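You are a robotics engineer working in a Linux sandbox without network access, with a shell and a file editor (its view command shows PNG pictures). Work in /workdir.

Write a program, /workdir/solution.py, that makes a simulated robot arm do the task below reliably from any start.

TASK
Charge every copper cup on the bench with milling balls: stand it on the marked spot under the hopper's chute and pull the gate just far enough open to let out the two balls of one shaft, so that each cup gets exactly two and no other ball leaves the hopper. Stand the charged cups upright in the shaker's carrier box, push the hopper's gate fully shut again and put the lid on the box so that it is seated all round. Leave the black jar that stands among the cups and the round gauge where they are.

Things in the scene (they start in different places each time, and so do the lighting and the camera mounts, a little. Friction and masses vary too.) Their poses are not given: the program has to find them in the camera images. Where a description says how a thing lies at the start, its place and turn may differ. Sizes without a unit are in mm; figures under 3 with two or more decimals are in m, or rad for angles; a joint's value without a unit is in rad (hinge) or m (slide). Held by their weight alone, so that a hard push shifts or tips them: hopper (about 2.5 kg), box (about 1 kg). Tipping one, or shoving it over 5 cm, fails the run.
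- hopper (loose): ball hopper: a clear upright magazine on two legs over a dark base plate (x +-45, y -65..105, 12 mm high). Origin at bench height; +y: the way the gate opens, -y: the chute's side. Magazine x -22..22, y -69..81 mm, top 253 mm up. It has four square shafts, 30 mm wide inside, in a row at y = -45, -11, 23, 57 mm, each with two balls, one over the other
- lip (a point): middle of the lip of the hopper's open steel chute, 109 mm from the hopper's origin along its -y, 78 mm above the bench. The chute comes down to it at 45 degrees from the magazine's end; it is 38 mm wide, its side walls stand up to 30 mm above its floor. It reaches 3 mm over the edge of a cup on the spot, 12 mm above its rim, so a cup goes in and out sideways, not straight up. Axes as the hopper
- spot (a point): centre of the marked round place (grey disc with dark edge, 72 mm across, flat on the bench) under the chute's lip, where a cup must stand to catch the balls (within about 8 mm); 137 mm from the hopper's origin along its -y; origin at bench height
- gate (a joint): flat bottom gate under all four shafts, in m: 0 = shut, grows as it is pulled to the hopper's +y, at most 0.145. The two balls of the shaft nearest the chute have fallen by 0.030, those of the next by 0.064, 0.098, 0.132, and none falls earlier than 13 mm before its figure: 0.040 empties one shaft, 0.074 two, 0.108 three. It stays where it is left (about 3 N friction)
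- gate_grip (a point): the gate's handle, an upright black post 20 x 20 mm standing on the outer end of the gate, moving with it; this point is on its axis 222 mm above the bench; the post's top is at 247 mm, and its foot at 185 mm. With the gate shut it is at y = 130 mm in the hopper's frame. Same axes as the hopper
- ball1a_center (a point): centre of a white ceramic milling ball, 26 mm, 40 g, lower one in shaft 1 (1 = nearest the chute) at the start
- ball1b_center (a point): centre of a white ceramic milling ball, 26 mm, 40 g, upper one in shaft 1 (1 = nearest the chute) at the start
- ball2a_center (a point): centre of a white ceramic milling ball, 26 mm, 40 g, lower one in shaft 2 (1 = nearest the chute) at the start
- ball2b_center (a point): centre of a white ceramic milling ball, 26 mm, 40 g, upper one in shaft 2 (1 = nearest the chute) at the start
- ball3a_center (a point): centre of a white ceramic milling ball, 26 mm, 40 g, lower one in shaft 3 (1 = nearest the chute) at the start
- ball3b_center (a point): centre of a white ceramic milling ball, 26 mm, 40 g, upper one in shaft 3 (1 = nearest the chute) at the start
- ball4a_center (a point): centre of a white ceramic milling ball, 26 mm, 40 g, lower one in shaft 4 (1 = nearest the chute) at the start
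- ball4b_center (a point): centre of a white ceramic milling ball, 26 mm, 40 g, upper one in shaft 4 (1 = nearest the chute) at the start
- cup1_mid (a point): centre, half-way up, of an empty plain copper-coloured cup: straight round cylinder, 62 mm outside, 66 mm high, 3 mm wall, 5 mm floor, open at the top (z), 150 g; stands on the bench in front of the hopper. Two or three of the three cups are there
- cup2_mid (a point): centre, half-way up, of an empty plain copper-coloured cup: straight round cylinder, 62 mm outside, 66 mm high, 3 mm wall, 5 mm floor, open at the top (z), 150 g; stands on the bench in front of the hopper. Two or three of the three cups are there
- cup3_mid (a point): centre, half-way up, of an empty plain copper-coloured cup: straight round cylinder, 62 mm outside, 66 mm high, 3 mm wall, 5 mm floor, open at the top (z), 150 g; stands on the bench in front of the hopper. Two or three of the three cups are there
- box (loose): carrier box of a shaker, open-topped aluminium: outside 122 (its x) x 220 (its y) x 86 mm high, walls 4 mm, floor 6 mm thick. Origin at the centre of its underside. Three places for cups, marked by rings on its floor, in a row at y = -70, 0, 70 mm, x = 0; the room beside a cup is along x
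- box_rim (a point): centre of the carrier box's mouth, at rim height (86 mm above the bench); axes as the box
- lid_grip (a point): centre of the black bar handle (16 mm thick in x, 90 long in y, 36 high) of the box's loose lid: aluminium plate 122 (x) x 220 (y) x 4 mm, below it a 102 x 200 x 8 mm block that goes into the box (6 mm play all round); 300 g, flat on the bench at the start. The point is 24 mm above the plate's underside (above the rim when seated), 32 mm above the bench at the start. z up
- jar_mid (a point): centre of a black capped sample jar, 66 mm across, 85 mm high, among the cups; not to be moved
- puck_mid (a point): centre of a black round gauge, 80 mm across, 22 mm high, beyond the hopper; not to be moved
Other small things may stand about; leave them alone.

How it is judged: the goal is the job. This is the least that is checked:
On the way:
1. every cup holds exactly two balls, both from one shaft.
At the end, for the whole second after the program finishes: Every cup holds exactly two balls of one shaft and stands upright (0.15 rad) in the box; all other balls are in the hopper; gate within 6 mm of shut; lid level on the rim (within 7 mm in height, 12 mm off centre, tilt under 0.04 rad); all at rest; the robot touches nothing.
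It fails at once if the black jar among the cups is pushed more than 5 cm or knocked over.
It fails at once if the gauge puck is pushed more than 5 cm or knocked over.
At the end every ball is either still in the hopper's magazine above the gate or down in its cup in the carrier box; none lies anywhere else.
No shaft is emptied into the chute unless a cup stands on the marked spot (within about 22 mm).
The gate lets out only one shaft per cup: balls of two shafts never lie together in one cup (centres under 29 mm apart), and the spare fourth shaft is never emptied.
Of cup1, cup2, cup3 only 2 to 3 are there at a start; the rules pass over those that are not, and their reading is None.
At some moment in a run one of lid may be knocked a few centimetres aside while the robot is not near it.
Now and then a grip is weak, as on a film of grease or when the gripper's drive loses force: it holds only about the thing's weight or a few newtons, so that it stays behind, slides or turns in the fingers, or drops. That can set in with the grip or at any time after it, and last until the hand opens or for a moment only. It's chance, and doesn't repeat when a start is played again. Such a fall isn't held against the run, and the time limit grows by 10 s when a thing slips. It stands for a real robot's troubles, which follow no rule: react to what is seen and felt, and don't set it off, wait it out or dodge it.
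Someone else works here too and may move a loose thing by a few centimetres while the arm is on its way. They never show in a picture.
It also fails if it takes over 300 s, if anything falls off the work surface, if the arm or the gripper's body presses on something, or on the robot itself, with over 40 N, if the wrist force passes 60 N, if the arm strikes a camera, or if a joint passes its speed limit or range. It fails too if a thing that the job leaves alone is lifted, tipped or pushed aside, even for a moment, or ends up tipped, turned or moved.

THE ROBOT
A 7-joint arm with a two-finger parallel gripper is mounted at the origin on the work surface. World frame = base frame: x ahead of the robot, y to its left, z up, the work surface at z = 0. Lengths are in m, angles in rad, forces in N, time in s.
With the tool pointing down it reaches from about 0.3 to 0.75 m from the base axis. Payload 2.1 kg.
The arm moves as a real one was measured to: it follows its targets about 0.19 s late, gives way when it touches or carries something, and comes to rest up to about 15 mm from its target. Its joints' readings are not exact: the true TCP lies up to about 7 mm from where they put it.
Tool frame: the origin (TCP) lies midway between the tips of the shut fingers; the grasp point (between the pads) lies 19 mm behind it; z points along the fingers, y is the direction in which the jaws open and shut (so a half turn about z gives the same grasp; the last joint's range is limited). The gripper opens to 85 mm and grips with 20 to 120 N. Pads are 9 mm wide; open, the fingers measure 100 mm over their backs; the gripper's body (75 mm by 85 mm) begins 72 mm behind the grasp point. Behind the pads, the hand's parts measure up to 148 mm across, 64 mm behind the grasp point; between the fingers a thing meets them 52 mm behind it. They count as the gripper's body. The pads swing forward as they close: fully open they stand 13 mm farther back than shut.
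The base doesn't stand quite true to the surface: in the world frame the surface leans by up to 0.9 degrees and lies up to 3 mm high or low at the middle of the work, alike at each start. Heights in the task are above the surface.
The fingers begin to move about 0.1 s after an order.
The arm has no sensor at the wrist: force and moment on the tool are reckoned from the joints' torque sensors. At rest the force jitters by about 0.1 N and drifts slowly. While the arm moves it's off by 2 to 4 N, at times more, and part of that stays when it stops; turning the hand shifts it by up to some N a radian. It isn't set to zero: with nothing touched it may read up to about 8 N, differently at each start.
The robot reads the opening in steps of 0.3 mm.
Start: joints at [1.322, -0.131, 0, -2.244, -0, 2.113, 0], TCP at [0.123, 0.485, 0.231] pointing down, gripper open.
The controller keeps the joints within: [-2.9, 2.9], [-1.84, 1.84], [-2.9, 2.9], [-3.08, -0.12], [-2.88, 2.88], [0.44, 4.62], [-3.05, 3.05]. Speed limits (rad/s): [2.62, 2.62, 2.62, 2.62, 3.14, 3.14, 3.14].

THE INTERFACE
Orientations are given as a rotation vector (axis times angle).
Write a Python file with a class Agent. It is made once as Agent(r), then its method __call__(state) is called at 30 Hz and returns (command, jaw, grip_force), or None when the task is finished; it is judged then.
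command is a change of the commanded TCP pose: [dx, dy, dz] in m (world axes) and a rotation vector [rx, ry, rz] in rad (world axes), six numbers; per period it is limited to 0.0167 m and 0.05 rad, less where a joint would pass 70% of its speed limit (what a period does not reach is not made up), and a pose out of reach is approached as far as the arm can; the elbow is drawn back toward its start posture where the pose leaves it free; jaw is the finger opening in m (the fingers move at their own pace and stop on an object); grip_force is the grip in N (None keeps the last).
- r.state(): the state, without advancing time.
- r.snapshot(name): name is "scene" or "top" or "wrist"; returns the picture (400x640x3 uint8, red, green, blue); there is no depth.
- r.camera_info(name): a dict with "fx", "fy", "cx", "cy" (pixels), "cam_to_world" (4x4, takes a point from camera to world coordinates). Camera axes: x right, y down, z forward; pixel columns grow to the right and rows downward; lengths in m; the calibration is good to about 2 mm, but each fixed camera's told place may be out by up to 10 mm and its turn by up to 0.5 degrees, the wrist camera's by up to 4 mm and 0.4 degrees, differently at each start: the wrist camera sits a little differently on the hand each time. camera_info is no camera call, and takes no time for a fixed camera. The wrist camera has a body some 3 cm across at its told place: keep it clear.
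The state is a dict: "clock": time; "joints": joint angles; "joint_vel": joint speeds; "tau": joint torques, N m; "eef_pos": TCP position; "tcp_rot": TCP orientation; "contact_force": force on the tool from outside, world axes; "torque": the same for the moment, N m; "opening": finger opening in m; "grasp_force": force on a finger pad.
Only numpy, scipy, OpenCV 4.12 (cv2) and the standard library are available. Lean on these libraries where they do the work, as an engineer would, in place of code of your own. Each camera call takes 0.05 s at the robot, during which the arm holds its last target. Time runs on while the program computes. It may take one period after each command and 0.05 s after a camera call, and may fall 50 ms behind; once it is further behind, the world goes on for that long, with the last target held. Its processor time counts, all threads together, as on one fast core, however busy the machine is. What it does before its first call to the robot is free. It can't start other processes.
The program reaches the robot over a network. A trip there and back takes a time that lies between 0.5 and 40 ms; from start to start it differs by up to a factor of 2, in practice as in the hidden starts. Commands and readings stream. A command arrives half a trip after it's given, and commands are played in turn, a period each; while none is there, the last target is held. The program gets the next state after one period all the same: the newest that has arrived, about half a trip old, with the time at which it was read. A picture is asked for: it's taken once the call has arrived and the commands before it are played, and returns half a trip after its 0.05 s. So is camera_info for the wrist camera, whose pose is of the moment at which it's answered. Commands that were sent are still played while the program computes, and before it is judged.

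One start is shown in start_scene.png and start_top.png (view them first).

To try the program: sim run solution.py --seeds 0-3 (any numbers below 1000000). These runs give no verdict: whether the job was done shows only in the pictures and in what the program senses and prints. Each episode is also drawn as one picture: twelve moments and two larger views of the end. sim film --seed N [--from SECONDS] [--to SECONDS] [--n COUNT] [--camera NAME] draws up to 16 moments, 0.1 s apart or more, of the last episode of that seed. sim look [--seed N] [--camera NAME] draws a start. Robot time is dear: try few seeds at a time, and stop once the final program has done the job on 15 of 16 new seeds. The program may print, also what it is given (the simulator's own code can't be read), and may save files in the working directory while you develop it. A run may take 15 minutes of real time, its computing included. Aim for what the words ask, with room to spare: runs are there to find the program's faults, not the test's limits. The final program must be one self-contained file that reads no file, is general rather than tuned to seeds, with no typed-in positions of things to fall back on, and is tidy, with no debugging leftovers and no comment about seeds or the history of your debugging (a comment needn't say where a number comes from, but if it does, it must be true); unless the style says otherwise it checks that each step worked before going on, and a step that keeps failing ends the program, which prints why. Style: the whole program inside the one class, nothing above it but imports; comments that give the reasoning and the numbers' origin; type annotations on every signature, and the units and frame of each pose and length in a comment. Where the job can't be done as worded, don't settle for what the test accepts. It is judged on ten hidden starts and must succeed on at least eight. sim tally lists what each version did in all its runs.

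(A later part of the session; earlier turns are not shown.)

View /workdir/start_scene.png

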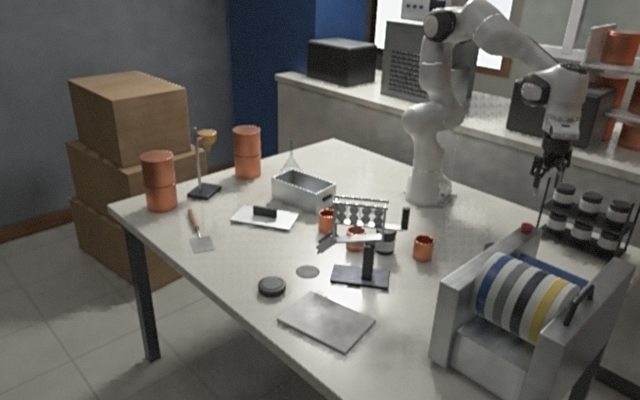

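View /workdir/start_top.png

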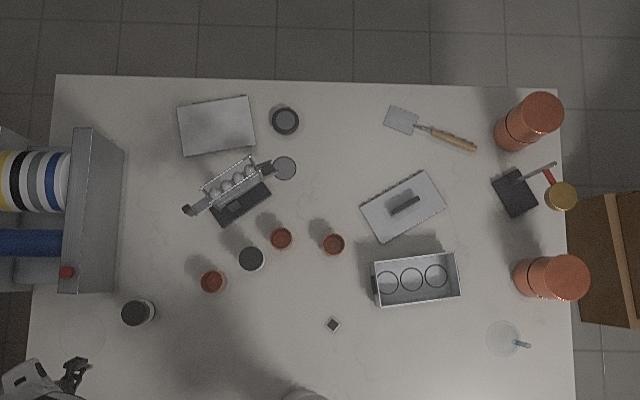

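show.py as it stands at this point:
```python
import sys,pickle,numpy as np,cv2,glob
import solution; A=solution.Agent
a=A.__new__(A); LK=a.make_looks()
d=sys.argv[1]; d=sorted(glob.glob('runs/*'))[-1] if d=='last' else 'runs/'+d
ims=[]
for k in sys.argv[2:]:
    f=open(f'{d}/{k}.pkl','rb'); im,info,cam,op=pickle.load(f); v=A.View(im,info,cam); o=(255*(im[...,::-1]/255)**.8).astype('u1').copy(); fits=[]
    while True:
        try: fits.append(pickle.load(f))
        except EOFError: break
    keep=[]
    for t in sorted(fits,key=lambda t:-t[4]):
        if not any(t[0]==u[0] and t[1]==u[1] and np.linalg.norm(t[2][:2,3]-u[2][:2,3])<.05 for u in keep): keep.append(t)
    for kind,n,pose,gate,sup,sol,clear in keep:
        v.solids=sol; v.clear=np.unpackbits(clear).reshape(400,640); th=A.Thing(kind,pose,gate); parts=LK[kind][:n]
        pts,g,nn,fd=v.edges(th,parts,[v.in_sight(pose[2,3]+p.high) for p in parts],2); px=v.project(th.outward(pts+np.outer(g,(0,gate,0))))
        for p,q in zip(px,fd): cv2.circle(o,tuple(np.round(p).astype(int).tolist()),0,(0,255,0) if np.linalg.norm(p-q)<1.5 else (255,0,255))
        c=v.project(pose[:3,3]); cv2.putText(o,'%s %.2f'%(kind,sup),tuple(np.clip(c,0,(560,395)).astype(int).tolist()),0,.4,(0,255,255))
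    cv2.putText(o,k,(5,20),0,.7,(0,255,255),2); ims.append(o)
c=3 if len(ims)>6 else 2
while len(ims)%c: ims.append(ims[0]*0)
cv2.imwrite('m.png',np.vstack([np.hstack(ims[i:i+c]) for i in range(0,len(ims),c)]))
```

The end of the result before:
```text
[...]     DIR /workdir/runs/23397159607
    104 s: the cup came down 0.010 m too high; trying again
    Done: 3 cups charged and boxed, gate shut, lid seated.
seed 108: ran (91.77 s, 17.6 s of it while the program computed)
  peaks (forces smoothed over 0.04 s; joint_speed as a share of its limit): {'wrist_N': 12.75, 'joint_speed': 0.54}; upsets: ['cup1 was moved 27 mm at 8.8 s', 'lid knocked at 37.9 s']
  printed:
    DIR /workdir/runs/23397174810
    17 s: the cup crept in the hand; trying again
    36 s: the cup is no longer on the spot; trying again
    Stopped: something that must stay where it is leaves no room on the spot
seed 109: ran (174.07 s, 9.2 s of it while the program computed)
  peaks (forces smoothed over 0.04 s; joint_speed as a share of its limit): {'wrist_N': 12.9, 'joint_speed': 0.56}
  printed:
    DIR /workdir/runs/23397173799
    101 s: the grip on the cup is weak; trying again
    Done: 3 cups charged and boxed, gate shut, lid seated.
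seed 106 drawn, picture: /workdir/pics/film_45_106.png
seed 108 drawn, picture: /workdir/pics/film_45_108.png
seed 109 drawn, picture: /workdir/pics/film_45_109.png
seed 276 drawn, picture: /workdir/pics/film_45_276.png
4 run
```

```bash
cd /workdir && f() { awk -v a=$2 -v b=$3 '$1>a && $1<b' runs/$1/log.txt | cut -c1-175; echo; }; f 23397174810 4 95 | grep -v "find 3 .* d .*-[12][0-9]\.\|  hold"; f 23397159607 94 110; python3 show.py 23397174810 $(awk '/VIEW/ && $1>24 && $1<37{print $3}' runs/23397174810/log.txt | head -6); cp m.png a.png;  python3 show.py 23397161636 $(awk '/VIEW/ && $1>44 && $1<48{print $3}' runs/23397161636/log.txt | head -2); cp m.png b.png; python3 show.py 23397159607 $(awk '/VIEW/ && $1>96 && $1<108{print $3}' runs/23397159607/log.txt | head -4);  python3 -c "
import cv2,numpy as np; cv2.imwrite('m.png',np.vstack([cv2.imread(f) for f in ('b.png','m.png')]))"
```

View /workdir/a.png

View /workdir/m.png

```text
4.7 VIEW 3 [0.427 0.052 0.36  0.    0.   ]
4.7   find 3 cup True [404.1 118.6   0.4] d [ 4.1 -7.4  0.4] yaw 0.0 g 0.0 sup 0.57 tilt 0.000
4.7   find 3 cup True [ 459.  -122.1    0.3] d [-7.  -5.1  0.3] yaw -0.0 g 0.0 sup 0.63 tilt 0.000
4.7   find 3 cup True [351.4 298.6  -0.8] d [11.4  1.6 -0.8] yaw 0.0 g 0.0 sup 1.00 tilt 0.000
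4.7   find 3 jar True [442.8 213.9   0.4] d [ 6.8 -5.1  0.4] yaw -0.0 g 0.0 sup 0.61 tilt 0.000
4.7   find 3 jar False [268. 435.   0.] d [0. 0. 0.] yaw 0.0 g 0.0 [0.0, 0.0]
4.7   find 3 puck False [769.  24.   0.] d [0. 0. 0.] yaw 0.0 g 0.0 [0.0, 0.0]
4.7   find 3 hopper True [552.7  25.8  -0.7] d [ 0.5 -5.8 -0.7] yaw -7.7 g 0.2 sup 0.91 tilt 0.008
4.7   find 3 cup True [404.4 118.9   0.4] d [2.2 0.3 0.4] yaw 0.0 g 0.0 sup 0.57 tilt 0.000
4.7   find 3 cup True [ 459.9 -122.1   -0.8] d [-8.3  2.4 -0.8] yaw 0.0 g 0.0 sup 0.63 tilt 0.000
4.7   find 3 cup True [351.8 298.1   0.6] d [9.6 8.5 0.6] yaw 0.0 g 0.0 sup 0.96 tilt 0.000
4.7   find 3 jar True [443.2 214.3   0.4] d [5.1 2.8 0.4] yaw -0.0 g 0.0 sup 0.61 tilt 0.000
4.7   find 3 jar False [270.2 427.6   0. ] d [0. 0. 0.] yaw 0.0 g 0.0 [0.0, 0.0]
4.7   find 3 puck False [771.2  16.6   0. ] d [0. 0. 0.] yaw 0.0 g 0.0 [0.0, 0.0]
4.7 VIEW 4 [0.427 0.052 0.36  0.    0.   ]
4.7   find 4 lid True [ 672.4 -167.5    5.6] d [11.  3.  2.] yaw -13.9 g 0.0 sup 0.89 tilt 0.000
4.7   find 4 cup False [404.4 118.9   0.4] d [0. 0. 0.] yaw 0.0 g 0.0 [0.0, 0.0]
4.7   find 4 cup True [ 468.3 -125.4   -0. ] d [ 8.5 -3.4  0.8] yaw 0.0 g 0.0 sup 0.92 tilt 0.000
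4.7   find 4 cup False [351.8 298.1   0.6] d [0. 0. 0.] yaw 0.0 g 0.0 [0.01, 0.07]
4.7 STEP fetch
9.5 VIEW 5 [ 0.458 -0.137  0.104  1.436 -0.26 ]
9.5   find 5 cup True [ 450.6 -134.7   -2.9] d [ -9.2 -12.6  -2.1] yaw 0.0 g 0.0 sup 0.61 tilt 0.000
9.5   find 5 box True [ 489.2 -295.3   -3.9] d [8.2 8.2 2. ] yaw -3.8 g 0.0 sup 0.84 tilt 0.007
10.6 VIEW 6 [ 0.449 -0.149  0.102  1.436 -0.26 ]
10.6   find 6 cup True [ 446.3 -135.1   -4.5] d [-4.4 -0.4 -1.6] yaw -0.0 g 0.0 sup 0.67 tilt 0.000
10.6   find 6 box True [ 486.  -296.3   -4.9] d [-3.3 -1.  -1.1] yaw -3.7 g 0.0 sup 0.85 tilt 0.016
12.7 close [ 0.447 -0.131  0.028  1.436 -0.26 ] [0.6 0.2 0.1]
13.2 closed 0.05978700000000001 52.686183807381894
13.3 VIEW 7 [ 0.447 -0.131  0.028  1.436 -0.26 ]
14.5 VIEW 8 [ 0.447 -0.131  0.048  1.436 -0.26 ]
16.1 touch -1.2 xyerr [ 1.  -0.4]
17.2 MISHAP the cup crept in the hand
17.2 VIEW 9 [ 0.444 -0.15   0.101  1.436 -0.26 ]
17.2   find 9 lid True [ 672.5 -167.8    5.6] d [11.2  2.8  2.1] yaw -13.8 g 0.0 sup 0.89 tilt 0.000
17.2   find 9 cup True [403.1 119.6  -0. ] d [-1.3  0.7 -0.4] yaw -0.0 g 0.0 sup 0.63 tilt 0.000
17.2   find 9 cup False [ 447.6 -129.5   -5.3] d [0. 0. 0.] yaw -0.1 g 0.0 [0.0, 0.0]
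17.2   find 9 cup True [343.2 293.6  -0.1] d [-8.5 -4.5 -0.7] yaw 0.0 g 0.0 sup 0.78 tilt 0.000
17.2 STEP fetch
18.2 VIEW 10 [ 0.446 -0.144  0.1    1.436 -0.26 ]
18.2   find 10 cup True [ 445.6 -132.1   -5.4] d [-2.  -2.5 -0.1] yaw -0.1 g 0.0 sup 0.83 tilt 0.000
18.2   find 10 box True [ 487.1 -293.7   -5.4] d [ 1.2  2.6 -0.5] yaw -3.7 g 0.0 sup 0.82 tilt 0.016
19.9 close [ 0.446 -0.128  0.027  1.436 -0.26 ] [-1.3  0.1  0.3]
20.4 closed 0.060333000000000005 51.840269484982855
20.5 VIEW 11 [ 0.446 -0.128  0.027  1.436 -0.26 ]
21.7 VIEW 12 [ 0.446 -0.128  0.047  1.436 -0.26 ]
23.4 VIEW 13 [ 0.436 -0.169  0.143  1.436 -0.26 ]
23.4   find 13 hopper True [554.   36.3  -3.7] d [ 1.3 10.5 -3. ] yaw -7.1 g 0.2 sup 1.00 tilt 0.010
23.4   find 13 box True [ 487.  -294.4   -4.1] d [-0.1 -0.7  1.4] yaw -3.6 g 0.0 sup 0.80 tilt 0.011
23.4 PUT [ 0.538 -0.095  0.029  1.446 -0.26 ] 0.085 [[-0.002, -0.019, 0.072]] [[0.0, 0.0, 0.004], [-0.004, -0.03, 0.004], [-0.004, -0.03, 0.02]] 0.012
27.4 touch -0.1 xyerr [1.1 0.2]
28.7 VIEW 14 [ 0.535 -0.115  0.101  1.446 -0.26 ]
28.7   find 14 cup True [534.4 -98.8  -5.7] d [-3.5 -1.4 -1.9] yaw 0.2 g 0.0 sup 0.55 tilt 0.000
28.7   find 14 box True [ 483.4 -292.8   -4.5] d [-3.5  1.6 -0.4] yaw -3.6 g 0.0 sup 0.86 tilt 0.011
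28.7   find 14 hopper True [551.9  38.4  -3.6] d [-2.1  2.1  0.1] yaw -7.1 g 0.2 sup 0.80 tilt 0.004
28.7   find 14 lid True [ 664.6 -164.5    1.7] d [ 3.2  6.1 -1.8] yaw -17.0 g 0.0 sup 0.56 tilt 0.009
28.7 VIEW 15 [ 0.535 -0.115  0.101  1.446 -0.26 ]
28.7   find 15 lid True [ 676.3 -167.4   -0.7] d [11.7 -3.  -2.4] yaw -15.5 g 0.0 sup 0.75 tilt 0.000
28.7   find 15 cup True [403.8 120.2   0. ] d [-0.7  1.3 -0.3] yaw -0.0 g 0.0 sup 0.55 tilt 0.000
28.7   find 15 cup True [343.7 293.7   0.1] d [-8.1 -4.4 -0.5] yaw 0.0 g 0.0 sup 0.82 tilt 0.000
28.7 STEP charge
32.9 VIEW 16 [ 0.568  0.168  0.28  -0.124  0.   ]
32.9   find 16 hopper True [549.7  32.4  -1.8] d [-2.2 -5.9  1.8] yaw -8.2 g 1.2 sup 0.65 tilt 0.007
32.9   gate 1.2 [0.0, 0.0, 0.0, 0.03, 0.32, 0.56, 0.49, 0.0, 0.05, 0.01, 0.0]
34.4 close [ 0.569  0.162  0.214 -0.144  0.   ] [-0.9 -0.3 -0.1]
34.9 closed 0.019383 22.621857225894928
34.9 VIEW 17 [ 0.569  0.162  0.214 -0.144  0.   ]
34.9   find 17 cup True [ 543.7 -116.4    0. ] d [  9.3 -17.6   5.7] yaw 0.2 g 0.0 sup 0.43 tilt 0.000
34.9   find 17 hopper False [549.7  32.4  -1.8] d [0. 0. 0.] yaw -8.2 g 1.2 [0.1, 0.35]
36.3 MISHAP the cup is no longer on the spot
36.3 VIEW 18 [ 0.569  0.162  0.282 -0.144  0.   ]
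36.3   find 18 lid True [ 676.4 -167.2   -0.5] d [11.9 -2.7 -2.3] yaw -16.8 g 0.0 sup 0.96 tilt 0.000
36.3   find 18 cup True [402.  117.   -0.1] d [-2.4 -2.  -0.5] yaw -0.0 g 0.0 sup 0.78 tilt 0.000
36.3   find 18 cup True [ 539.9 -111.7   -0.2] d [-3.7  4.6 -0.2] yaw 0.2 g 0.0 sup 0.53 tilt 0.000
36.3   find 18 cup False [351.8 298.1   0.6] d [0. 0. 0.] yaw 0.0 g 0.0 [0.06, 0.24]
36.3 STEP fetch
40.2 VIEW 19 [ 0.542 -0.131  0.105  1.427 -0.26 ]
40.2   find 19 cup True [ 537.1 -101.2   -2.9] d [-6.6 15.1 -3. ] yaw 0.2 g 0.0 sup 0.56 tilt 0.000
40.2   find 19 box True [ 482.3 -293.3   -4.2] d [-1.2 -0.4  0.3] yaw -3.6 g 0.0 sup 0.88 tilt 0.025
40.2   find 19 hopper True [552.8  40.1  -5.6] d [ 3.1  7.7 -3.9] yaw -8.2 g 1.2 sup 0.77 tilt 0.002
40.2   find 19 lid True [ 690.9 -192.7    0.5] d [ 26.3 -28.2  -1.2] yaw -17.0 g 0.0 sup 0.54 tilt 0.031
41.7 VIEW 20 [ 0.535 -0.116  0.102  1.427 -0.26 ]
41.7   find 20 cup True [536.9 -98.4  -4.2] d [-0.2  2.9 -1.3] yaw 0.2 g 0.0 sup 0.57 tilt 0.000
41.7   find 20 box True [ 486.4 -293.1   -1.9] d [4.1 0.1 2.3] yaw -3.5 g 0.0 sup 0.83 tilt 0.010
41.7   find 20 hopper False [552.8  40.1  -5.6] d [0. 0. 0.] yaw -8.2 g 1.2 [0.0, 0.29]
43.9 close [ 0.538 -0.094  0.028  1.427 -0.26 ] [ 0.8 -1.   0.9]
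44.4 closed 0.060333000000000005 52.79318482040253
44.5 VIEW 21 [ 0.538 -0.094  0.028  1.427 -0.26 ]
46.2 VIEW 22 [ 0.533 -0.124  0.048  1.427 -0.26 ]
48.5 VIEW 23 [ 0.612 -0.179  0.074  1.427 -0.26 ]
48.5   find 23 hopper True [554.7  38.8  -2.5] d [ 1.9 -1.3  3.1] yaw -7.3 g 1.2 sup 0.95 tilt 0.008
48.5   find 23 box False [ 486.4 -293.1   -1.9] d [0. 0. 0.] yaw -3.5 g 0.0 [0.45, 0.34]
48.5   find 23 lid True [ 691.6 -199.    10.5] d [ 0.7 -6.3 10. ] yaw -17.0 g 0.0 sup 0.61 tilt 0.033
48.5 PUT [ 0.538 -0.092  0.031  1.443 -0.26 ] 0.085 [[-0.002, -0.019, 0.072]] [[0.0, 0.0, 0.004], [-0.004, -0.03, 0.004], [-0.004, -0.03, 0.02]] 0.012
53.4 touch -1.5 xyerr [ 0.8 -0.5]
54.6 VIEW 24 [ 0.536 -0.111  0.102  1.443 -0.26 ]
54.6   find 24 cup True [535.1 -97.8  -5.8] d [-2.7 -2.  -1.8] yaw 1.0 g 0.0 sup 0.56 tilt 0.000
54.6   find 24 box True [ 484.1 -293.    -4.9] d [-2.3  0.1 -3. ] yaw -3.5 g 0.0 sup 0.90 tilt 0.011
54.6   find 24 hopper True [553.6  46.   -1.8] d [-1.1  7.2  0.8] yaw -7.2 g 1.2 sup 0.90 tilt 0.003
54.6 VIEW 25 [ 0.536 -0.111  0.102  1.443 -0.26 ]
54.6   find 25 lid True [ 705.6 -192.6   -0.1] d [ 14.    6.4 -10.6] yaw -16.7 g 0.0 sup 0.88 tilt 0.000
54.6   find 25 cup True [403.1 119.1  -0. ] d [-1.4  0.2 -0.4] yaw -0.0 g 0.0 sup 0.84 tilt 0.000
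54.6   find 25 cup True [343.9 293.7   0.1] d [-7.9 -4.4 -0.5] yaw 0.0 g 0.0 sup 0.73 tilt 0.000
54.6 STEP charge
58.5 VIEW 26 [ 0.57   0.176  0.282 -0.126  0.   ]
58.5   find 26 hopper True [544.8  31.9   8.9] d [ -8.8 -14.1  10.6] yaw -8.2 g 1.6 sup 0.66 tilt 0.010
58.5   gate 1.6 [0.0, 0.01, 0.01, 0.03, 0.05, 0.71, 0.58, 0.0, 0.0, 0.0, 0.0]
59.9 VIEW 27 [ 0.563  0.162  0.293 -0.143  0.   ]
59.9   find 27 hopper True [546.5  30.3   8.5] d [ 1.9 -1.6 -0.4] yaw -7.7 g 0.7 sup 0.80 tilt 0.011
59.9   gate 0.7 [0.0, 0.0, 0.05, 0.05, 0.78, 0.81, 0.11, 0.0, 0.01, 0.01, 0.0]
61.6 close [ 0.564  0.16   0.225 -0.135  0.   ] [-1.3 -0.2  0.4]
62.1 closed 0.019110000000000002 21.72367215156555
62.1 VIEW 28 [ 0.564  0.16   0.225 -0.135  0.   ]
62.1   find 28 cup True [ 542.5 -110.6   -0.1] d [  7.4 -12.8   5.7] yaw 1.0 g 0.0 sup 0.60 tilt 0.000
62.1   find 28 hopper True [550.   29.3   9.2] d [ 3.6 -1.1  0.6] yaw -7.7 g 0.4 sup 0.41 tilt 0.000
65.0 VIEW 29 [ 0.57   0.203  0.293 -0.135  0.   ]
65.0   find 29 hopper True [544.6  29.4   8.7] d [-1.8 -1.   0.1] yaw -7.4 g 42.2 sup 0.80 tilt 0.012
65.0   gate 42.1 [0.0, 0.1, 0.05, 0.03, 0.79, 0.79, 0.79, 0.0, 0.01, 0.01, 0.0]
65.0 VIEW 30 [ 0.57   0.203  0.293 -0.135  0.   ]
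65.0   find 30 lid True [ 705.9 -193.5   -0.5] d [ 14.3   5.5 -11. ] yaw -16.8 g 0.0 sup 0.93 tilt 0.000
65.0   find 30 cup True [403.2 118.   -0.1] d [-1.2 -1.  -0.5] yaw -0.0 g 0.0 sup 1.00 tilt 0.000
65.0   find 30 cup True [ 539.5 -120.4   -0.2] d [ 6.  -9.7  5.6] yaw 1.0 g 0.0 sup 0.85 tilt 0.000
65.0   find 30 cup False [351.8 298.1   0.6] d [0. 0. 0.] yaw 0.0 g 0.0 [0.11, 0.33]
65.0 STEP stow
69.3 VIEW 31 [ 0.535 -0.123  0.1   -1.438  0.26 ]
69.3   find 31 cup True [ 534.8 -109.9   -3.6] d [1.3 0.8 2.1] yaw 1.0 g 0.0 sup 1.00 tilt 0.000
69.3   find 31 box False [ 484.1 -293.    -4.9] d [0. 0. 0.] yaw -3.5 g 0.0 [0.04, 0.0]
69.3   find 31 hopper False [544.6  29.4   8.8] d [0. 0. 0.] yaw -7.4 g 42.1 [0.08, 0.0]
69.3   balls 2
71.3 close [ 0.534 -0.103  0.03  -1.438  0.26 ] [-1.4  0.3  0.2]
71.8 closed 0.06006 50.3366450467729
71.9 VIEW 32 [ 0.534 -0.103  0.03  -1.438  0.26 ]
73.5 VIEW 33 [ 0.538 -0.132  0.05  -1.438  0.26 ]
75.6 VIEW 34 [ 0.483 -0.315  0.141 -1.632  0.26 ]
75.6   find 34 box True [ 489.5 -297.7   -3.8] d [ 5.4 -4.7  1.1] yaw -2.6 g 0.0 sup 0.86 tilt 0.019
78.8 PUT [ 0.487 -0.362  0.037 -1.616  0.26 ] 0.073 [[-0.001, -0.019, 0.072]] [[0.0, 0.0, 0.02]] 0.0029
81.1 touch -2.8 xyerr [0.2 0. ]
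82.3 VIEW 35 [ 0.486 -0.382  0.107 -1.616  0.26 ]
82.3   find 35 box True [ 487.6 -294.7   -6.2] d [-1.9  3.  -2.4] yaw -2.6 g 0.0 sup 0.97 tilt 0.024
82.3   find 35 cup True [ 483.6 -368.3   -0.7] d [-2.8  0.5 -0.2] yaw -9.0 g 0.0 sup 0.75 tilt 0.000
82.3   balls 2
82.3 VIEW 36 [ 0.486 -0.382  0.107 -1.616  0.26 ]
82.3   find 36 lid True [ 705.8 -193.5   -0.5] d [ 14.2   5.4 -11. ] yaw -16.7 g 0.0 sup 0.94 tilt 0.000
82.3   find 36 cup True [404.5 120.5   0.4] d [0.1 1.6 0. ] yaw -0.0 g 0.0 sup 0.52 tilt 0.000
82.3   find 36 cup True [343.8 293.8  -0.1] d [-8.  -4.3 -0.7] yaw 0.0 g 0.0 sup 0.77 tilt 0.000
82.3 STEP fetch

95.7 VIEW 39 [ 0.614 -0.07   0.051 -1.702  0.26 ]
95.7   hold [  0.9   0.1 -21.4] sup 0.76 tilt [0.005 0.003]
98.1 VIEW 40 [ 0.47  -0.245  0.147 -1.446  0.26 ]
98.1   hold [  0.9   0.  -21.4] sup 0.72 tilt [0.01  0.006]
98.1   find 40 box True [ 472.3 -281.1  -14.5] d [ -2.2  -1.8 -15.5] yaw 7.1 g 0.0 sup 0.97 tilt 0.005
98.1   find 40 lid True [ 671.9 -197.    -9.6] d [ 2.4  1.3 -9.4] yaw -48.3 g 0.0 sup 0.48 tilt 0.005
100.9 PUT [ 0.463 -0.204  0.026 -1.447  0.26 ] 0.073 [[0.002, -0.019, 0.072]] [[0.0, 0.0, 0.02]] 0.003
103.4 touch 9.5 xyerr [ 1.3 -1.2]
103.5 VIEW 41 [ 0.463 -0.204  0.036 -1.447  0.26 ]
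103.5   hold [  0.9   0.  -21.3] sup 0.73 tilt [0.    0.005]
104.2 MISHAP the cup came down 0.010 m too high
104.2 VIEW 42 [ 0.463 -0.204  0.046 -1.447  0.26 ]
104.2   find 42 lid True [ 671.9 -199.4   -9.7] d [-0.  -2.3 -0.1] yaw -48.1 g 0.0 sup 0.92 tilt 0.000
104.2   find 42 cup True [373.6 211.   -0.2] d [ -3.7 -13.7   0.9] yaw -0.0 g 0.0 sup 0.77 tilt 0.000
104.2 STEP stow
105.8 VIEW 43 [ 0.468 -0.247  0.131 -1.447  0.26 ]
105.8   hold [  0.9   0.  -21.4] sup 0.72 tilt [0.007 0.007]
105.8   find 43 box True [ 475.  -282.4   -3.4] d [ 2.8 -1.3 11.1] yaw 6.9 g 0.0 sup 0.96 tilt 0.015
109.3 PUT [ 0.466 -0.206  0.037 -1.451  0.26 ] 0.073 [[0.002, -0.019, 0.072]] [[0.0, 0.0, 0.02]] 0.003
```

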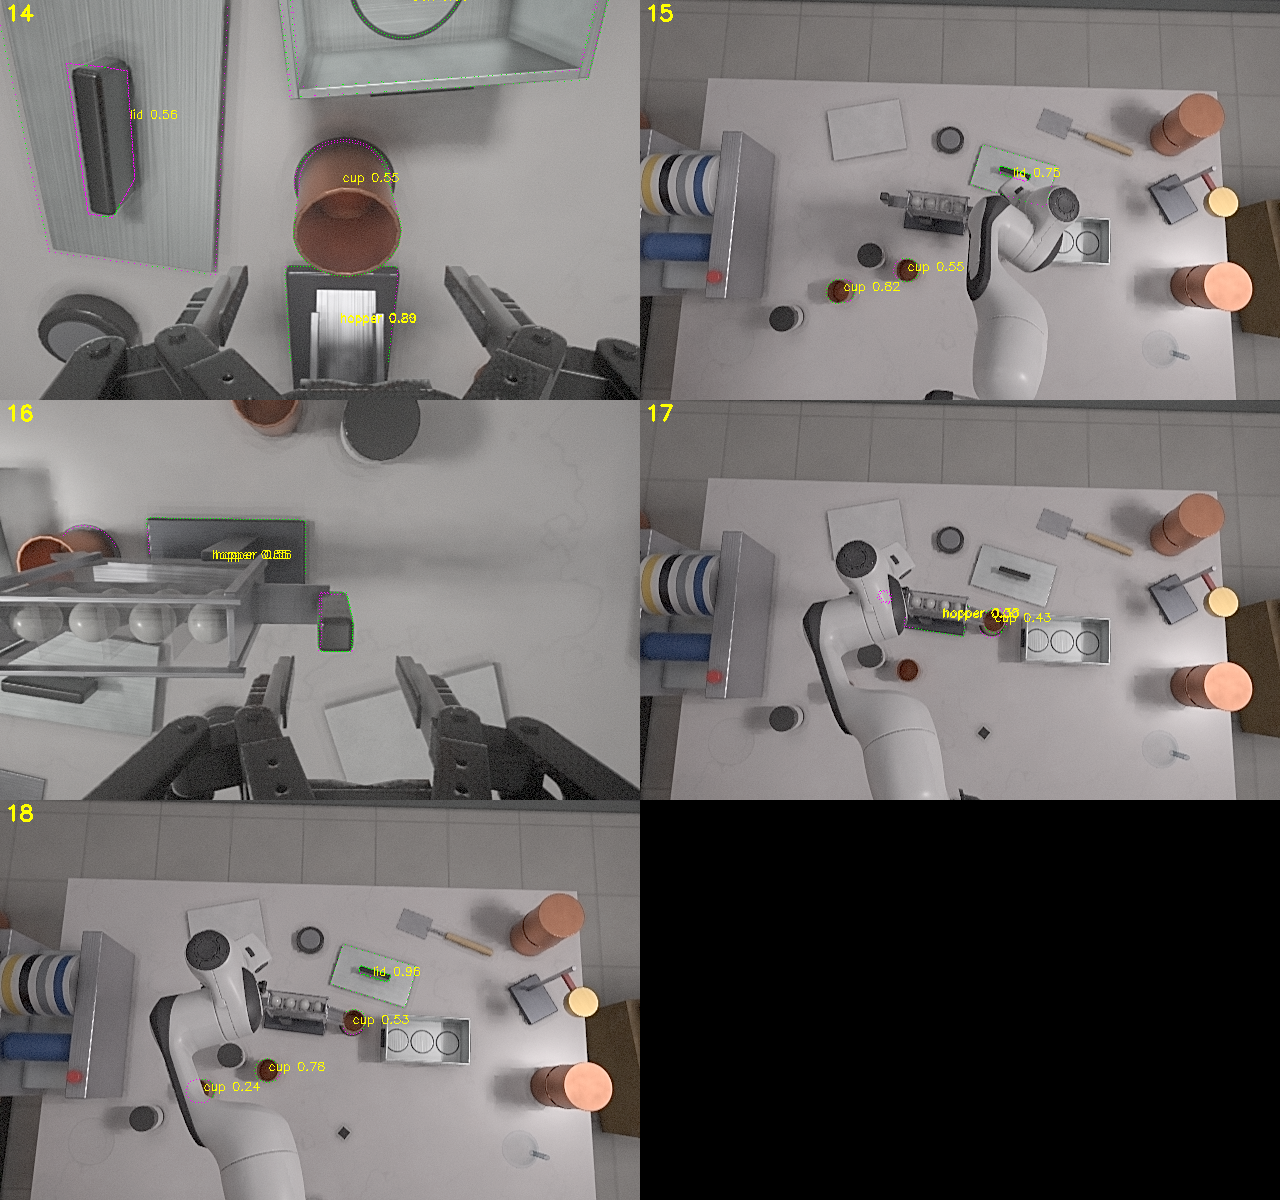

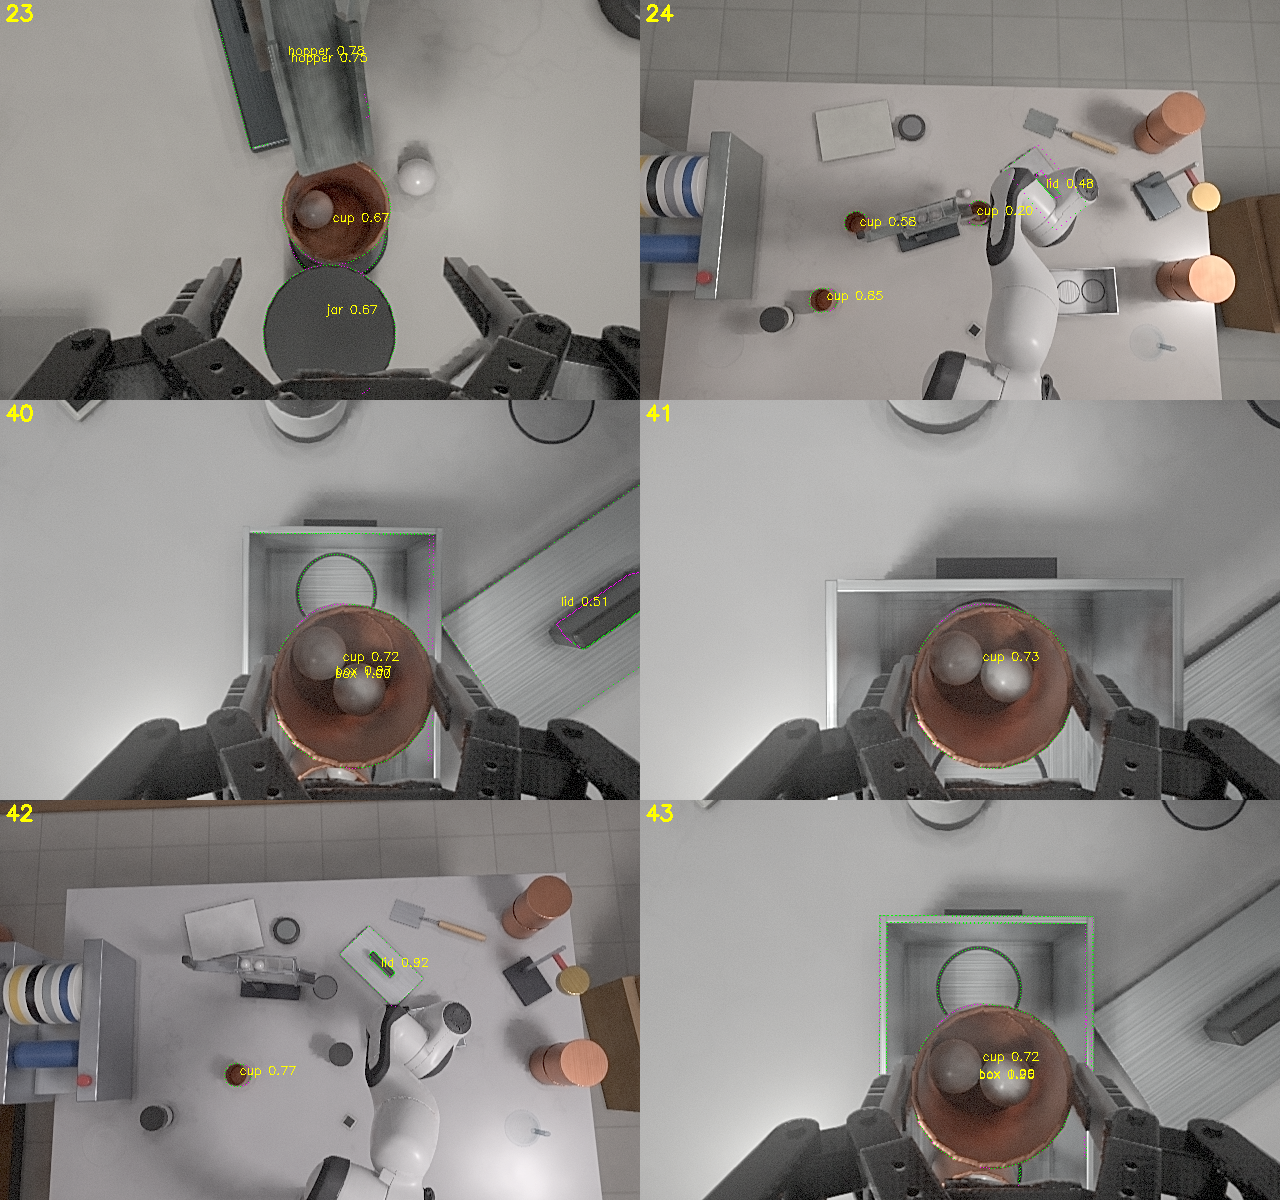

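```bash
cd /workdir && cat src/a_head.py src/b_vision.py
```

```bash
cd /workdir && cat src/c_plan.py
```

```bash
cd /workdir && cat src/d_move.py src/e_find.py
```

```bash
cd /workdir && cat src/f_task.py; cat runs/23397174810/log.txt | tail -80
```

```text
from contextlib import suppress
from dataclasses import dataclass, replace
from itertools import chain, product
from typing import Any, Callable, Generator, Iterable, NamedTuple, Optional

import cv2
import numpy as np
from numpy.typing import ArrayLike
from scipy.spatial.transform import Rotation


class Agent:
    """Charges the cups under the hopper, stands them in the carrier box, shuts gate and lid.

    The top camera finds everything roughly. The wrist camera measures each thing again from
    close by just before it is used, and checks the result just after. Grasps and paths are
    chosen against a model of the hand and of all that stands about.

    Lengths are in m, angles in rad, forces in N, times in s. Frames:
      world  the robot's base frame; only the servo and the kinematics use it.
      bench  the world frame leaned so that the bench is z = 0; the default everywhere else.
      own    a thing's frame: the task's axes, with the origin in the middle of its underside.
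      tool   the task's tool frame, origin at the TCP.
    A "pose" is a 4x4 matrix into the bench frame. A "stance" is (x, y, z, yaw, lean) of the
    tool in the bench frame: the TCP, the heading of the tool's x axis, and how far the hand
    leans from upright toward that heading (a turn about the jaws' axis).
    """

    RATE = 30  # Hz
    # Bench frame to world frame, m. The lean is the same at each start; this is the mean of the
    # up axes that wrist pictures gave for the hopper and the box.
    BENCH = np.array([[1, 0, 0, 0], [0, 0.999895, 0.0145, 0], [0, -0.0145, 0.999895, 0],
                      [0, 0, 0, 1]])
    SPOT_Y = -0.137  # m, hopper frame
    POST_Y = 0.130  # m, hopper frame, gate shut
    GATE_STOPS = (0.040, 0.074, 0.108)  # m; each is about 10 mm from either way of going wrong
    BOX_FLOOR = 0.006  # m, bench frame
    LID_SEAT = 0.078  # m, bench frame: the rim's 86 mm less the lid's 8 mm block
    FULL_OPEN = 0.085  # m
    SQUEEZE, RESERVE = 45.0, 110.0  # N: the usual grip, and the one for a thing that slips
    STRETCHED = -0.95  # rad at joint 4: 20 mm short of the arm's full reach
    AMPLE = 0.016  # m of clearance, beyond which more is not worth a worse grasp
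    SCANT = 0.002  # m of clearance, below which a move is not made

    class Mishap(Exception):
        """A step went wrong in a way that looking again and retrying may mend."""

    class Unseen(Mishap):
        """A picture does not show a thing where it should."""

    class Failure(Exception):
        """The job cannot be carried on."""

    # ------------------------------------------------------------------ the things

    class Part(NamedTuple):
        """A convex upright prism of a thing (own frame, m), and how its outline shows."""

        outline: np.ndarray  # corners (n, 2), anticlockwise
        low: float
        high: float
        kind: str  # "dark" inside, "copper" inside, an "edge" either way, or a dark "line"
        on_gate: bool = False  # moves along y with the hopper's gate
        density: float = 1.0  # of samples along it, and so its say
        foot: float = 1.0  # its length along y at the low end, as a share of that at the top

    class Solid(NamedTuple):
        """An upright block, or with a radius a cylinder, in a thing's own frame (m)."""

        x: float
        y: float
        half_x: float
        half_y: float
        low: float
        high: float
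        radius: float = 0.0
        on_gate: bool = False

    @dataclass(eq=False)
    class Thing:
        """What is known of one thing on the bench."""

        kind: str
        pose: np.ndarray  # own frame to bench frame, m
        gate: float = 0.0  # m, the hopper only
        support: float = 0.0  # share of its outlines that the last picture bore out
        tilt: float = 0.0  # rad, as it seemed in the last picture
        stowed: bool = False  # a charged cup seen in its place in the box
        on_spot: bool = False  # a cup seen on the spot, in one picture with the hopper
        charged: bool = False  # a cup for which a shaft has been emptied

        @property
        def xy(self) -> np.ndarray:
            """Place of the origin, bench frame, m."""
            return self.pose[:2, 3]

        @property
        def yaw(self) -> float:
            """Heading of the own x axis, bench frame, rad."""
            return float(np.arctan2(self.pose[1, 0], self.pose[0, 0]))

        def outward(self, points: ArrayLike) -> np.ndarray:
            """Points of the own frame in the bench frame, m."""
            return np.asarray(points) @ self.pose[:3, :3].T + self.pose[:3, 3]

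        def inward(self, points: np.ndarray) -> np.ndarray:
            """Points of the bench frame in the own frame, m."""
            return (points - self.pose[:3, 3]) @ self.pose[:3, :3]

    @staticmethod
    def upright(place: ArrayLike, yaw: float = 0.0) -> np.ndarray:
        """The pose of a level thing at a place (bench frame, m)."""
        pose = np.eye(4)
        pose[:3, :3], pose[:3, 3] = Rotation.from_euler("z", yaw).as_matrix(), place
        return pose

    @staticmethod
    def oblong(half_x: float, half_y: float, y: float = 0.0) -> np.ndarray:
        """Corners of a rectangle about (0, y), m."""
        return np.array([(-1, -1), (1, -1), (1, 1), (-1, 1)]) * (half_x, half_y) + (0, y)

    @staticmethod
    def circle(radius: float, y: float = 0.0, count: int = 40) -> np.ndarray:
        """Corners of a circle about (0, y), m."""
        angles = np.arange(count) * 2 * np.pi / count
        return np.c_[radius * np.cos(angles), y + radius * np.sin(angles)]

    def make_looks(self) -> dict:
        """The outlines of each kind of thing (own frame, m).

        The black parts have rounded edges and show about 1 mm smaller than the task's figures;
        their sizes here, and the rings', were fitted to wrist pictures.
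        """
        part, oblong, circle = self.Part, self.oblong, self.circle
        return {
            "hopper": [part(oblong(0.0087, 0.0087, self.POST_Y), 0.186, 0.247, "dark", True),
                       part(oblong(0.044, 0.084, 0.020), 0.001, 0.011, "dark"),
                       part(circle(0.0343, self.SPOT_Y), 0.0, 0.0, "line")],
            "box": [part(oblong(0.061, 0.110), 0.086, 0.086, "edge"),
                    part(oblong(0.057, 0.106), 0.086, 0.086, "edge")]
            + [part(circle(0.032, y), 0.006, 0.006, "line") for y in (-0.07, 0.0, 0.07)],
            # The plate's shadow can pass for its edge, so the handle has the greater say. From
            # steeply above, the handle's ends mirror the plate; the short foot leaves them out.
            "lid": [part(oblong(0.007, 0.0435), 0.015, 0.048, "dark", density=2.0, foot=0.8),
                    part(oblong(0.061, 0.110), 0.012, 0.012, "edge", density=0.5)],
            "cup": [part(circle(0.0307), 0.001, 0.066, "copper")],
            "jar": [part(circle(0.032), 0.074, 0.085, "dark")],
            "puck": [part(circle(0.0385), 0.002, 0.021, "dark")],
            # The pads' dark faces with the hand fully open; their own frame is the tool frame.
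            "pads": [part(oblong(0.004, 0.0005, y), -0.059, -0.015, "dark")
                     for y in (-0.0432, 0.0432)],
        }

    def make_shapes(self) -> dict:
        """The room that each kind of thing takes up (own frame, m).

        The task's figures, with the hopper's legs and chute walls and the box's handles read
        off wrist pictures. The chute is a stair of blocks (front y, low, high).
        """
        solid = self.Solid
        chute = ((-0.110, 0.077, 0.092), (-0.117, 0.092, 0.108), (-0.109, 0.108, 0.118),
                 (-0.099, 0.118, 0.128), (-0.089, 0.128, 0.140))
        return {
            "hopper": [solid(0, 0.020, 0.045, 0.085, 0, 0.012),  # base
                       solid(0, 0.038, 0.036, 0.018, 0.012, 0.124),  # legs
                       solid(0, 0.006, 0.023, 0.076, 0.114, 0.254),  # magazine
                       solid(0, 0.080, 0.017, 0.060, 0.180, 0.190, on_gate=True),  # gate
                       solid(0, self.POST_Y, 0.010, 0.010, 0.185, 0.247, on_gate=True)]
            + [solid(0, (y - 0.069) / 2, 0.020, (-0.069 - y) / 2, low, high)
               for y, low, high in chute],
            "box": [solid(0.059 * s, 0, 0.002, 0.110, 0, 0.086) for s in (-1, 1)]
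            + [solid(0, 0.108 * s, 0.061, 0.002, 0, 0.086) for s in (-1, 1)]
            + [solid(0, 0.115 * s, 0.025, 0.005, 0.055, 0.075) for s in (-1, 1)],
            "lid": [solid(0, 0, 0.061, 0.110, 0, 0.012), solid(0, 0, 0.008, 0.045, 0.012, 0.050)],
            "cup": [solid(0, 0, 0, 0, 0, 0.066, 0.031)],
            "jar": [solid(0, 0, 0, 0, 0, 0.085, 0.033)],
            "puck": [solid(0, 0, 0, 0, 0, 0.022, 0.040)],
            # Tall equipment takes up both ends of the bench, so the hand is fenced off from
            # them; the fence's own frame is the bench frame.
            "fence": [solid(0.63, 0.75, 0.30, 0.20, 0, 0.28), solid(0.55, -0.78, 0.40, 0.20, 0, 0.25)],
        }

    def solids(self, without: Iterable[Thing] = (), level: float = -0.003) -> np.ndarray:
        """The solids of all things but those named and the one held, one row each:
        x, y, yaw, half_x, half_y, low, high, radius (bench frame, m).

        The hopper's height as seen can be out by more than the room under its chute, so it is
        stood on level (m), by default the height at which the bench is usually felt.
        """
        rows = []
        for thing in self.things:
            if thing is not self.held and thing not in without:
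                for s in self.shapes[thing.kind]:
                    x, y, z = thing.outward((s.x, s.y + thing.gate * s.on_gate, 0))
                    z = level if thing is self.hopper else z
                    rows.append((x, y, thing.yaw, s.half_x, s.half_y, z + s.low, z + s.high, s.radius))
        return np.array(rows, np.float32).reshape(-1, 8)

    # ------------------------------------------------------------------ pictures

    class View:
        """One picture with its camera, and the search for things' outlines in it."""

        def __init__(self, image: np.ndarray, info: dict, camera: np.ndarray) -> None:
            """camera: the camera's pose, m."""
            self.camera = camera
            self.tcp: Optional[np.ndarray] = None  # bench frame, m; for a wrist picture only
            self.focal = np.array([info["fx"], info["fy"]])
            self.centre = np.array([info["cx"], info["cy"]])
            self.rgb = cv2.GaussianBlur(image.astype(np.float32), (0, 0), 0.7)
            # The bench fills most of a picture, so the brighter half gives the light's tint and
            # strength. Both maps are scaled to make a clear edge a step of about 1.
            self.rgb /= np.percentile(self.rgb[::8, ::8].reshape(-1, 3), 60, axis=0)
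            self.grey = 1.6 * self.rgb.mean(axis=2)
            self.copper = 3.0 * (self.rgb[..., 0] - self.rgb[..., 1])
            self.clear = np.ones(image.shape[:2], np.uint8)  # 0 where the hand is in the way
            self.solids = np.zeros((0, 8))  # what else may hide things, as from Agent.solids

        def project(self, points: np.ndarray) -> np.ndarray:
            """Pixels of points (bench frame, m)."""
            local = (points - self.camera[:3, 3]) @ self.camera[:3, :3]
            return local[..., :2] / np.maximum(local[..., 2:], 0.02) * self.focal + self.centre

        @staticmethod
        def read(layer: np.ndarray, pixels: np.ndarray) -> np.ndarray:
            """A layer's values at a 2-D array of pixels; a mask reads 0 outside the picture."""
            border = cv2.BORDER_CONSTANT if layer.dtype == np.uint8 else cv2.BORDER_REPLICATE
            return cv2.remap(layer, pixels.astype(np.float32), None, cv2.INTER_LINEAR,
                             borderMode=border)

        def hide(self, mask: np.ndarray, outline: np.ndarray, low: float, high: float) -> None:
            """Clears mask over the picture of an upright prism (bench frame, m)."""
            corners = np.vstack([np.c_[outline, np.full(len(outline), z)] for z in (low, high)])
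            cv2.fillConvexPoly(mask, cv2.convexHull(self.project(corners).astype(np.int32)), 0)

        def in_sight(self, height: float) -> np.ndarray:
            """Mask of where something at this height (bench frame, m) is not hidden."""
            mask = self.clear.copy()
            for x, y, yaw, half_x, half_y, low, high, radius in self.solids:
                if high > height + 0.005 and low < self.camera[2, 3] - 0.03:
                    outline = (Agent.circle(radius + 0.001, count=16) if radius
                               else Agent.oblong(half_x + 0.001, half_y + 0.001))
                    turn = np.array([[np.cos(yaw), np.sin(yaw)], [-np.sin(yaw), np.cos(yaw)]])
                    self.hide(mask, outline @ turn + (x, y), max(low, height),
                              min(high, self.camera[2, 3] - 0.03))
            return mask

        @staticmethod
        def walk(corners: np.ndarray, gap: float) -> tuple:
            """Points about gap apart round a polygon, and the outward direction (rad) at each.

            Gap and corners share a unit. Columns after the first two are carried along.
            """
            loop = np.vstack([corners, corners[:1]])
            sides = np.diff(loop[:, :2], axis=0)
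            ends = np.r_[0, np.cumsum(np.linalg.norm(sides, axis=1))]
            count = int(np.clip(ends[-1] / gap, 8, 300))
            along = (np.arange(count) + 0.5) * ends[-1] / count
            side = sides[np.clip(np.searchsorted(ends, along) - 1, 0, len(sides) - 1)]
            points = np.column_stack([np.interp(along, ends, column) for column in loop.T])
            return points, np.arctan2(-side[:, 0], side[:, 1])

        def answer(self, grid: np.ndarray, kind: str, bins: int) -> np.ndarray:
            """For each of bins outward directions, how well an outline of this kind fits at
            each point of a level grid (bench frame, m): 1 at best, 0 on average in clutter."""
            pixels = self.project(grid)
            flat = self.read(-self.copper if kind == "copper" else self.grey, pixels)
            weight = self.read(self.in_sight(grid[0, 0, 2]), pixels).astype(np.float32)
            if kind == "dark":  # black shows at up to 0.55 of the bench's brightness (grey 0.9)
                weight *= np.clip(3.0 - 2.5 * cv2.erode(flat, np.ones((5, 5), np.uint8)), 0, 1)
            flat = cv2.GaussianBlur(flat, (0, 0), 0.7)
            if kind == "line":
                xx, yy, xy = (cv2.Sobel(flat, -1, dx, dy) for dx, dy in ((0, 2), (2, 0), (1, 1)))
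                size, angle = cv2.cartToPolar(xx - yy, 2 * xy)
                size, angle = size * (xx + yy > 0) / 0.8, angle / 2
            else:
                size, angle = cv2.cartToPolar(cv2.Sobel(flat, -1, 0, 1), cv2.Sobel(flat, -1, 1, 0))
                # A patch of haze in the top picture can leave a cup with little colour.
                size /= 0.5 if kind == "edge" or kind == "copper" and self.tcp is None else 1.5
            ways = np.linspace(0, 2 * np.pi, bins, endpoint=False, dtype=np.float32)
            cos = np.cos(angle - ways[:, None, None])
            match = 2 * cos * cos - 1 if kind in ("edge", "line") else cos * cos * cos
            return np.minimum(size, 1) * weight * match

        def search(self, around: "Agent.Thing", parts: list, reach: tuple, yaws: Iterable[float],
                   step: float) -> tuple:
            """Scores a thing's level outlines at every place of a grid, for each yaw.

            The grid lies about the thing, with half-sizes reach and spacing step (m). Each
            outline is sought in the picture as unwarped onto the outline's own height, where a
            move of the thing is a plain shift. Returns the best score of each place, the yaw
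            that gave it, and the places (bench frame, m).
            """
            outlines = [p.outline + (0, around.gate * p.on_gate) for p in parts]
            pad = int(np.linalg.norm(np.vstack(outlines), axis=1).max() / step) + 2
            half = np.round(np.array(reach) / step).astype(int)
            axes = [np.arange(-n - pad, n + pad + 1) * step for n in half]
            grid = np.stack(np.meshgrid(*axes, [0.0], indexing="ij"), axis=-1)[:, :, 0]
            grid += around.pose[:3, 3]
            bins, samples, answers = 24, [], {}
            for part, outline in zip(parts, outlines):
                # A cup is copper all over, so its foot bounds it as much as its rim does.
                for z in {part.high, part.low if part.kind == "copper" else part.high}:
                    if (z, part.kind) not in answers:
                        answers[z, part.kind] = self.answer(grid + (0, 0, z), part.kind, bins)
                    samples.append((answers[z, part.kind], *self.walk(outline, 2.5 * step / part.density)))
            nx, ny = 2 * half + 1
            best, best_yaw = np.full((nx, ny), -np.inf, np.float32), np.zeros((nx, ny))
            for yaw in yaws:
                turn = Rotation.from_euler("z", yaw).as_matrix()[:2, :2]
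                score = np.zeros((nx, ny), np.float32)
                for answer, points, normals in samples:
                    shifts = np.round(points @ turn.T / step).astype(int) + pad
                    ways = np.round((normals + yaw) * bins / (2 * np.pi)).astype(int) % bins
                    for (i, j), way in zip(shifts.tolist(), ways.tolist()):
                        score += answer[way, i:i + nx, j:j + ny]
                best_yaw[score > best] = yaw
                best = np.maximum(best, score)
            return best / sum(len(s[1]) for s in samples), best_yaw, grid[pad:-pad, pad:-pad]

        def edges(self, thing: "Agent.Thing", parts: list, masks: list, span: int) -> tuple:
            """Looks span pixels to either side of a thing's expected outlines for real ones.

            Returns, per sample in sight: its point (own frame with the gate shut, m), whether
            it rides on the gate, its normal in the picture, and the pixel found (NaN if none).
            """
            rows, steps = [], np.arange(-span - 3, span + 3.1, 0.5)
            for part, mask in zip(parts, masks):
                corners = np.vstack([np.c_[part.outline * (1, share), np.full(len(part.outline), z)]
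                                     for z, share in ((part.low, part.foot), (part.high, 1))])
                pulled = (0, thing.gate * part.on_gate, 0)
                pixels = self.project(thing.outward(corners + pulled))
                hull = cv2.convexHull(pixels.astype(np.float32), returnPoints=False)[:, 0]
                points, ways = self.walk(np.c_[pixels[hull], corners[hull]], 3.0 / part.density)
                points, normals = points[:, 2:], np.c_[np.cos(ways), np.sin(ways)]
                pixels = self.project(thing.outward(points + pulled))
                layer = -self.copper if part.kind == "copper" else self.grey
                cut = self.read(layer, pixels[:, None] + steps[:, None] * normals[:, None])
                if part.kind == "line":
                    strength = np.minimum(cut[:, :-10], cut[:, 10:]) - cut[:, 5:-5]
                else:
                    strength = cut[:, 7:-3] - cut[:, 3:-7]
                    strength = 2 * np.abs(strength) if part.kind == "edge" else strength
                left, middle, right = strength[:, :-2], strength[:, 1:-1], strength[:, 2:]
                offsets = steps[6:-6]
                # Of the peaks, take the strongest, with a liking for the near ones.
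                peak = (middle >= left) & (middle >= right) & (middle > 0.12)
                merit = peak * np.minimum(middle, 0.8) * (1 - 0.5 * np.abs(offsets) / span)
                pick = np.arange(len(points)), merit.argmax(axis=1)
                bend = np.minimum(left[pick] - 2 * middle[pick] + right[pick], -1e-6)
                shift = offsets[pick[1]] + 0.25 * (left[pick] - right[pick]) / bend
                found = pixels + np.where(merit[pick] > 0, shift, np.nan)[:, None] * normals
                seen = self.read(mask, pixels[None])[0] > 0
                rows.append(np.c_[points, np.full(len(points), part.on_gate), normals, found][seen])
            table = np.vstack(rows)
            return table[:, :3], table[:, 3], table[:, 4:6], table[:, 6:]

        def fit(self, start: "Agent.Thing", parts: list, freedom: tuple,
                spans: tuple = (7, 4, 2)) -> "Agent.Thing":
            """Moves a thing until its outlines lie on the picture's (robust Gauss-Newton).

            freedom: how far start may be off (one sigma) along its own x, y, z (m), about
            them (rad), and in the gate (m).
            """
            def moved(change: np.ndarray) -> "Agent.Thing":
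                """The thing after a change, given like freedom."""
                shift = np.eye(4)
                shift[:3, :3] = Rotation.from_rotvec(change[3:6]).as_matrix()
                shift[:3, 3] = change[:3]
                return replace(start, pose=start.pose @ shift, gate=start.gate + change[6])

            def misses(change: np.ndarray) -> np.ndarray:
                """How far each sample is from the edge found for it, pixels."""
                there = moved(change)
                pixels = self.project(there.outward(points + np.outer(on_gate, (0, there.gate, 0))))
                return np.nan_to_num(((pixels - found) * normals).sum(axis=1), nan=1e3)

            masks = [self.in_sight(start.pose[2, 3] + part.high) for part in parts]
            change, prior = np.zeros(7), 1 / np.maximum(freedom, 1e-6) ** 2
            for span in spans:
                points, on_gate, normals, found = self.edges(moved(change), parts, masks, span)
                miss = misses(change)
                slope = np.column_stack([misses(change + d) - miss for d in np.eye(7) * 1e-5]) / 1e-5
                update = np.zeros(7)
                for _ in range(5):
                    # Neighbouring samples err alike, so each counts as a 2 pixel reading only.
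                    weight = 0.25 / (1 + ((miss + slope @ update) / (0.35 * span)) ** 2) ** 2
                    update = -np.linalg.solve((slope.T * weight) @ slope + np.diag(prior),
                                              slope.T @ (weight * miss) + prior * change)
                change = change + update
            # A thing can slide along its long sides and still match most samples, so the
            # support is that of the worst direction; and a sliver proves nothing, so at least
            # 10 samples' worth is asked for in each.
            across = (normals @ Agent.circle(1.0, count=16).T) ** 2
            share = across[np.abs(misses(change)) < 1.5].sum(axis=0) / np.maximum(across.sum(axis=0), 10)
            return replace(moved(change), support=float(share.min()))
```

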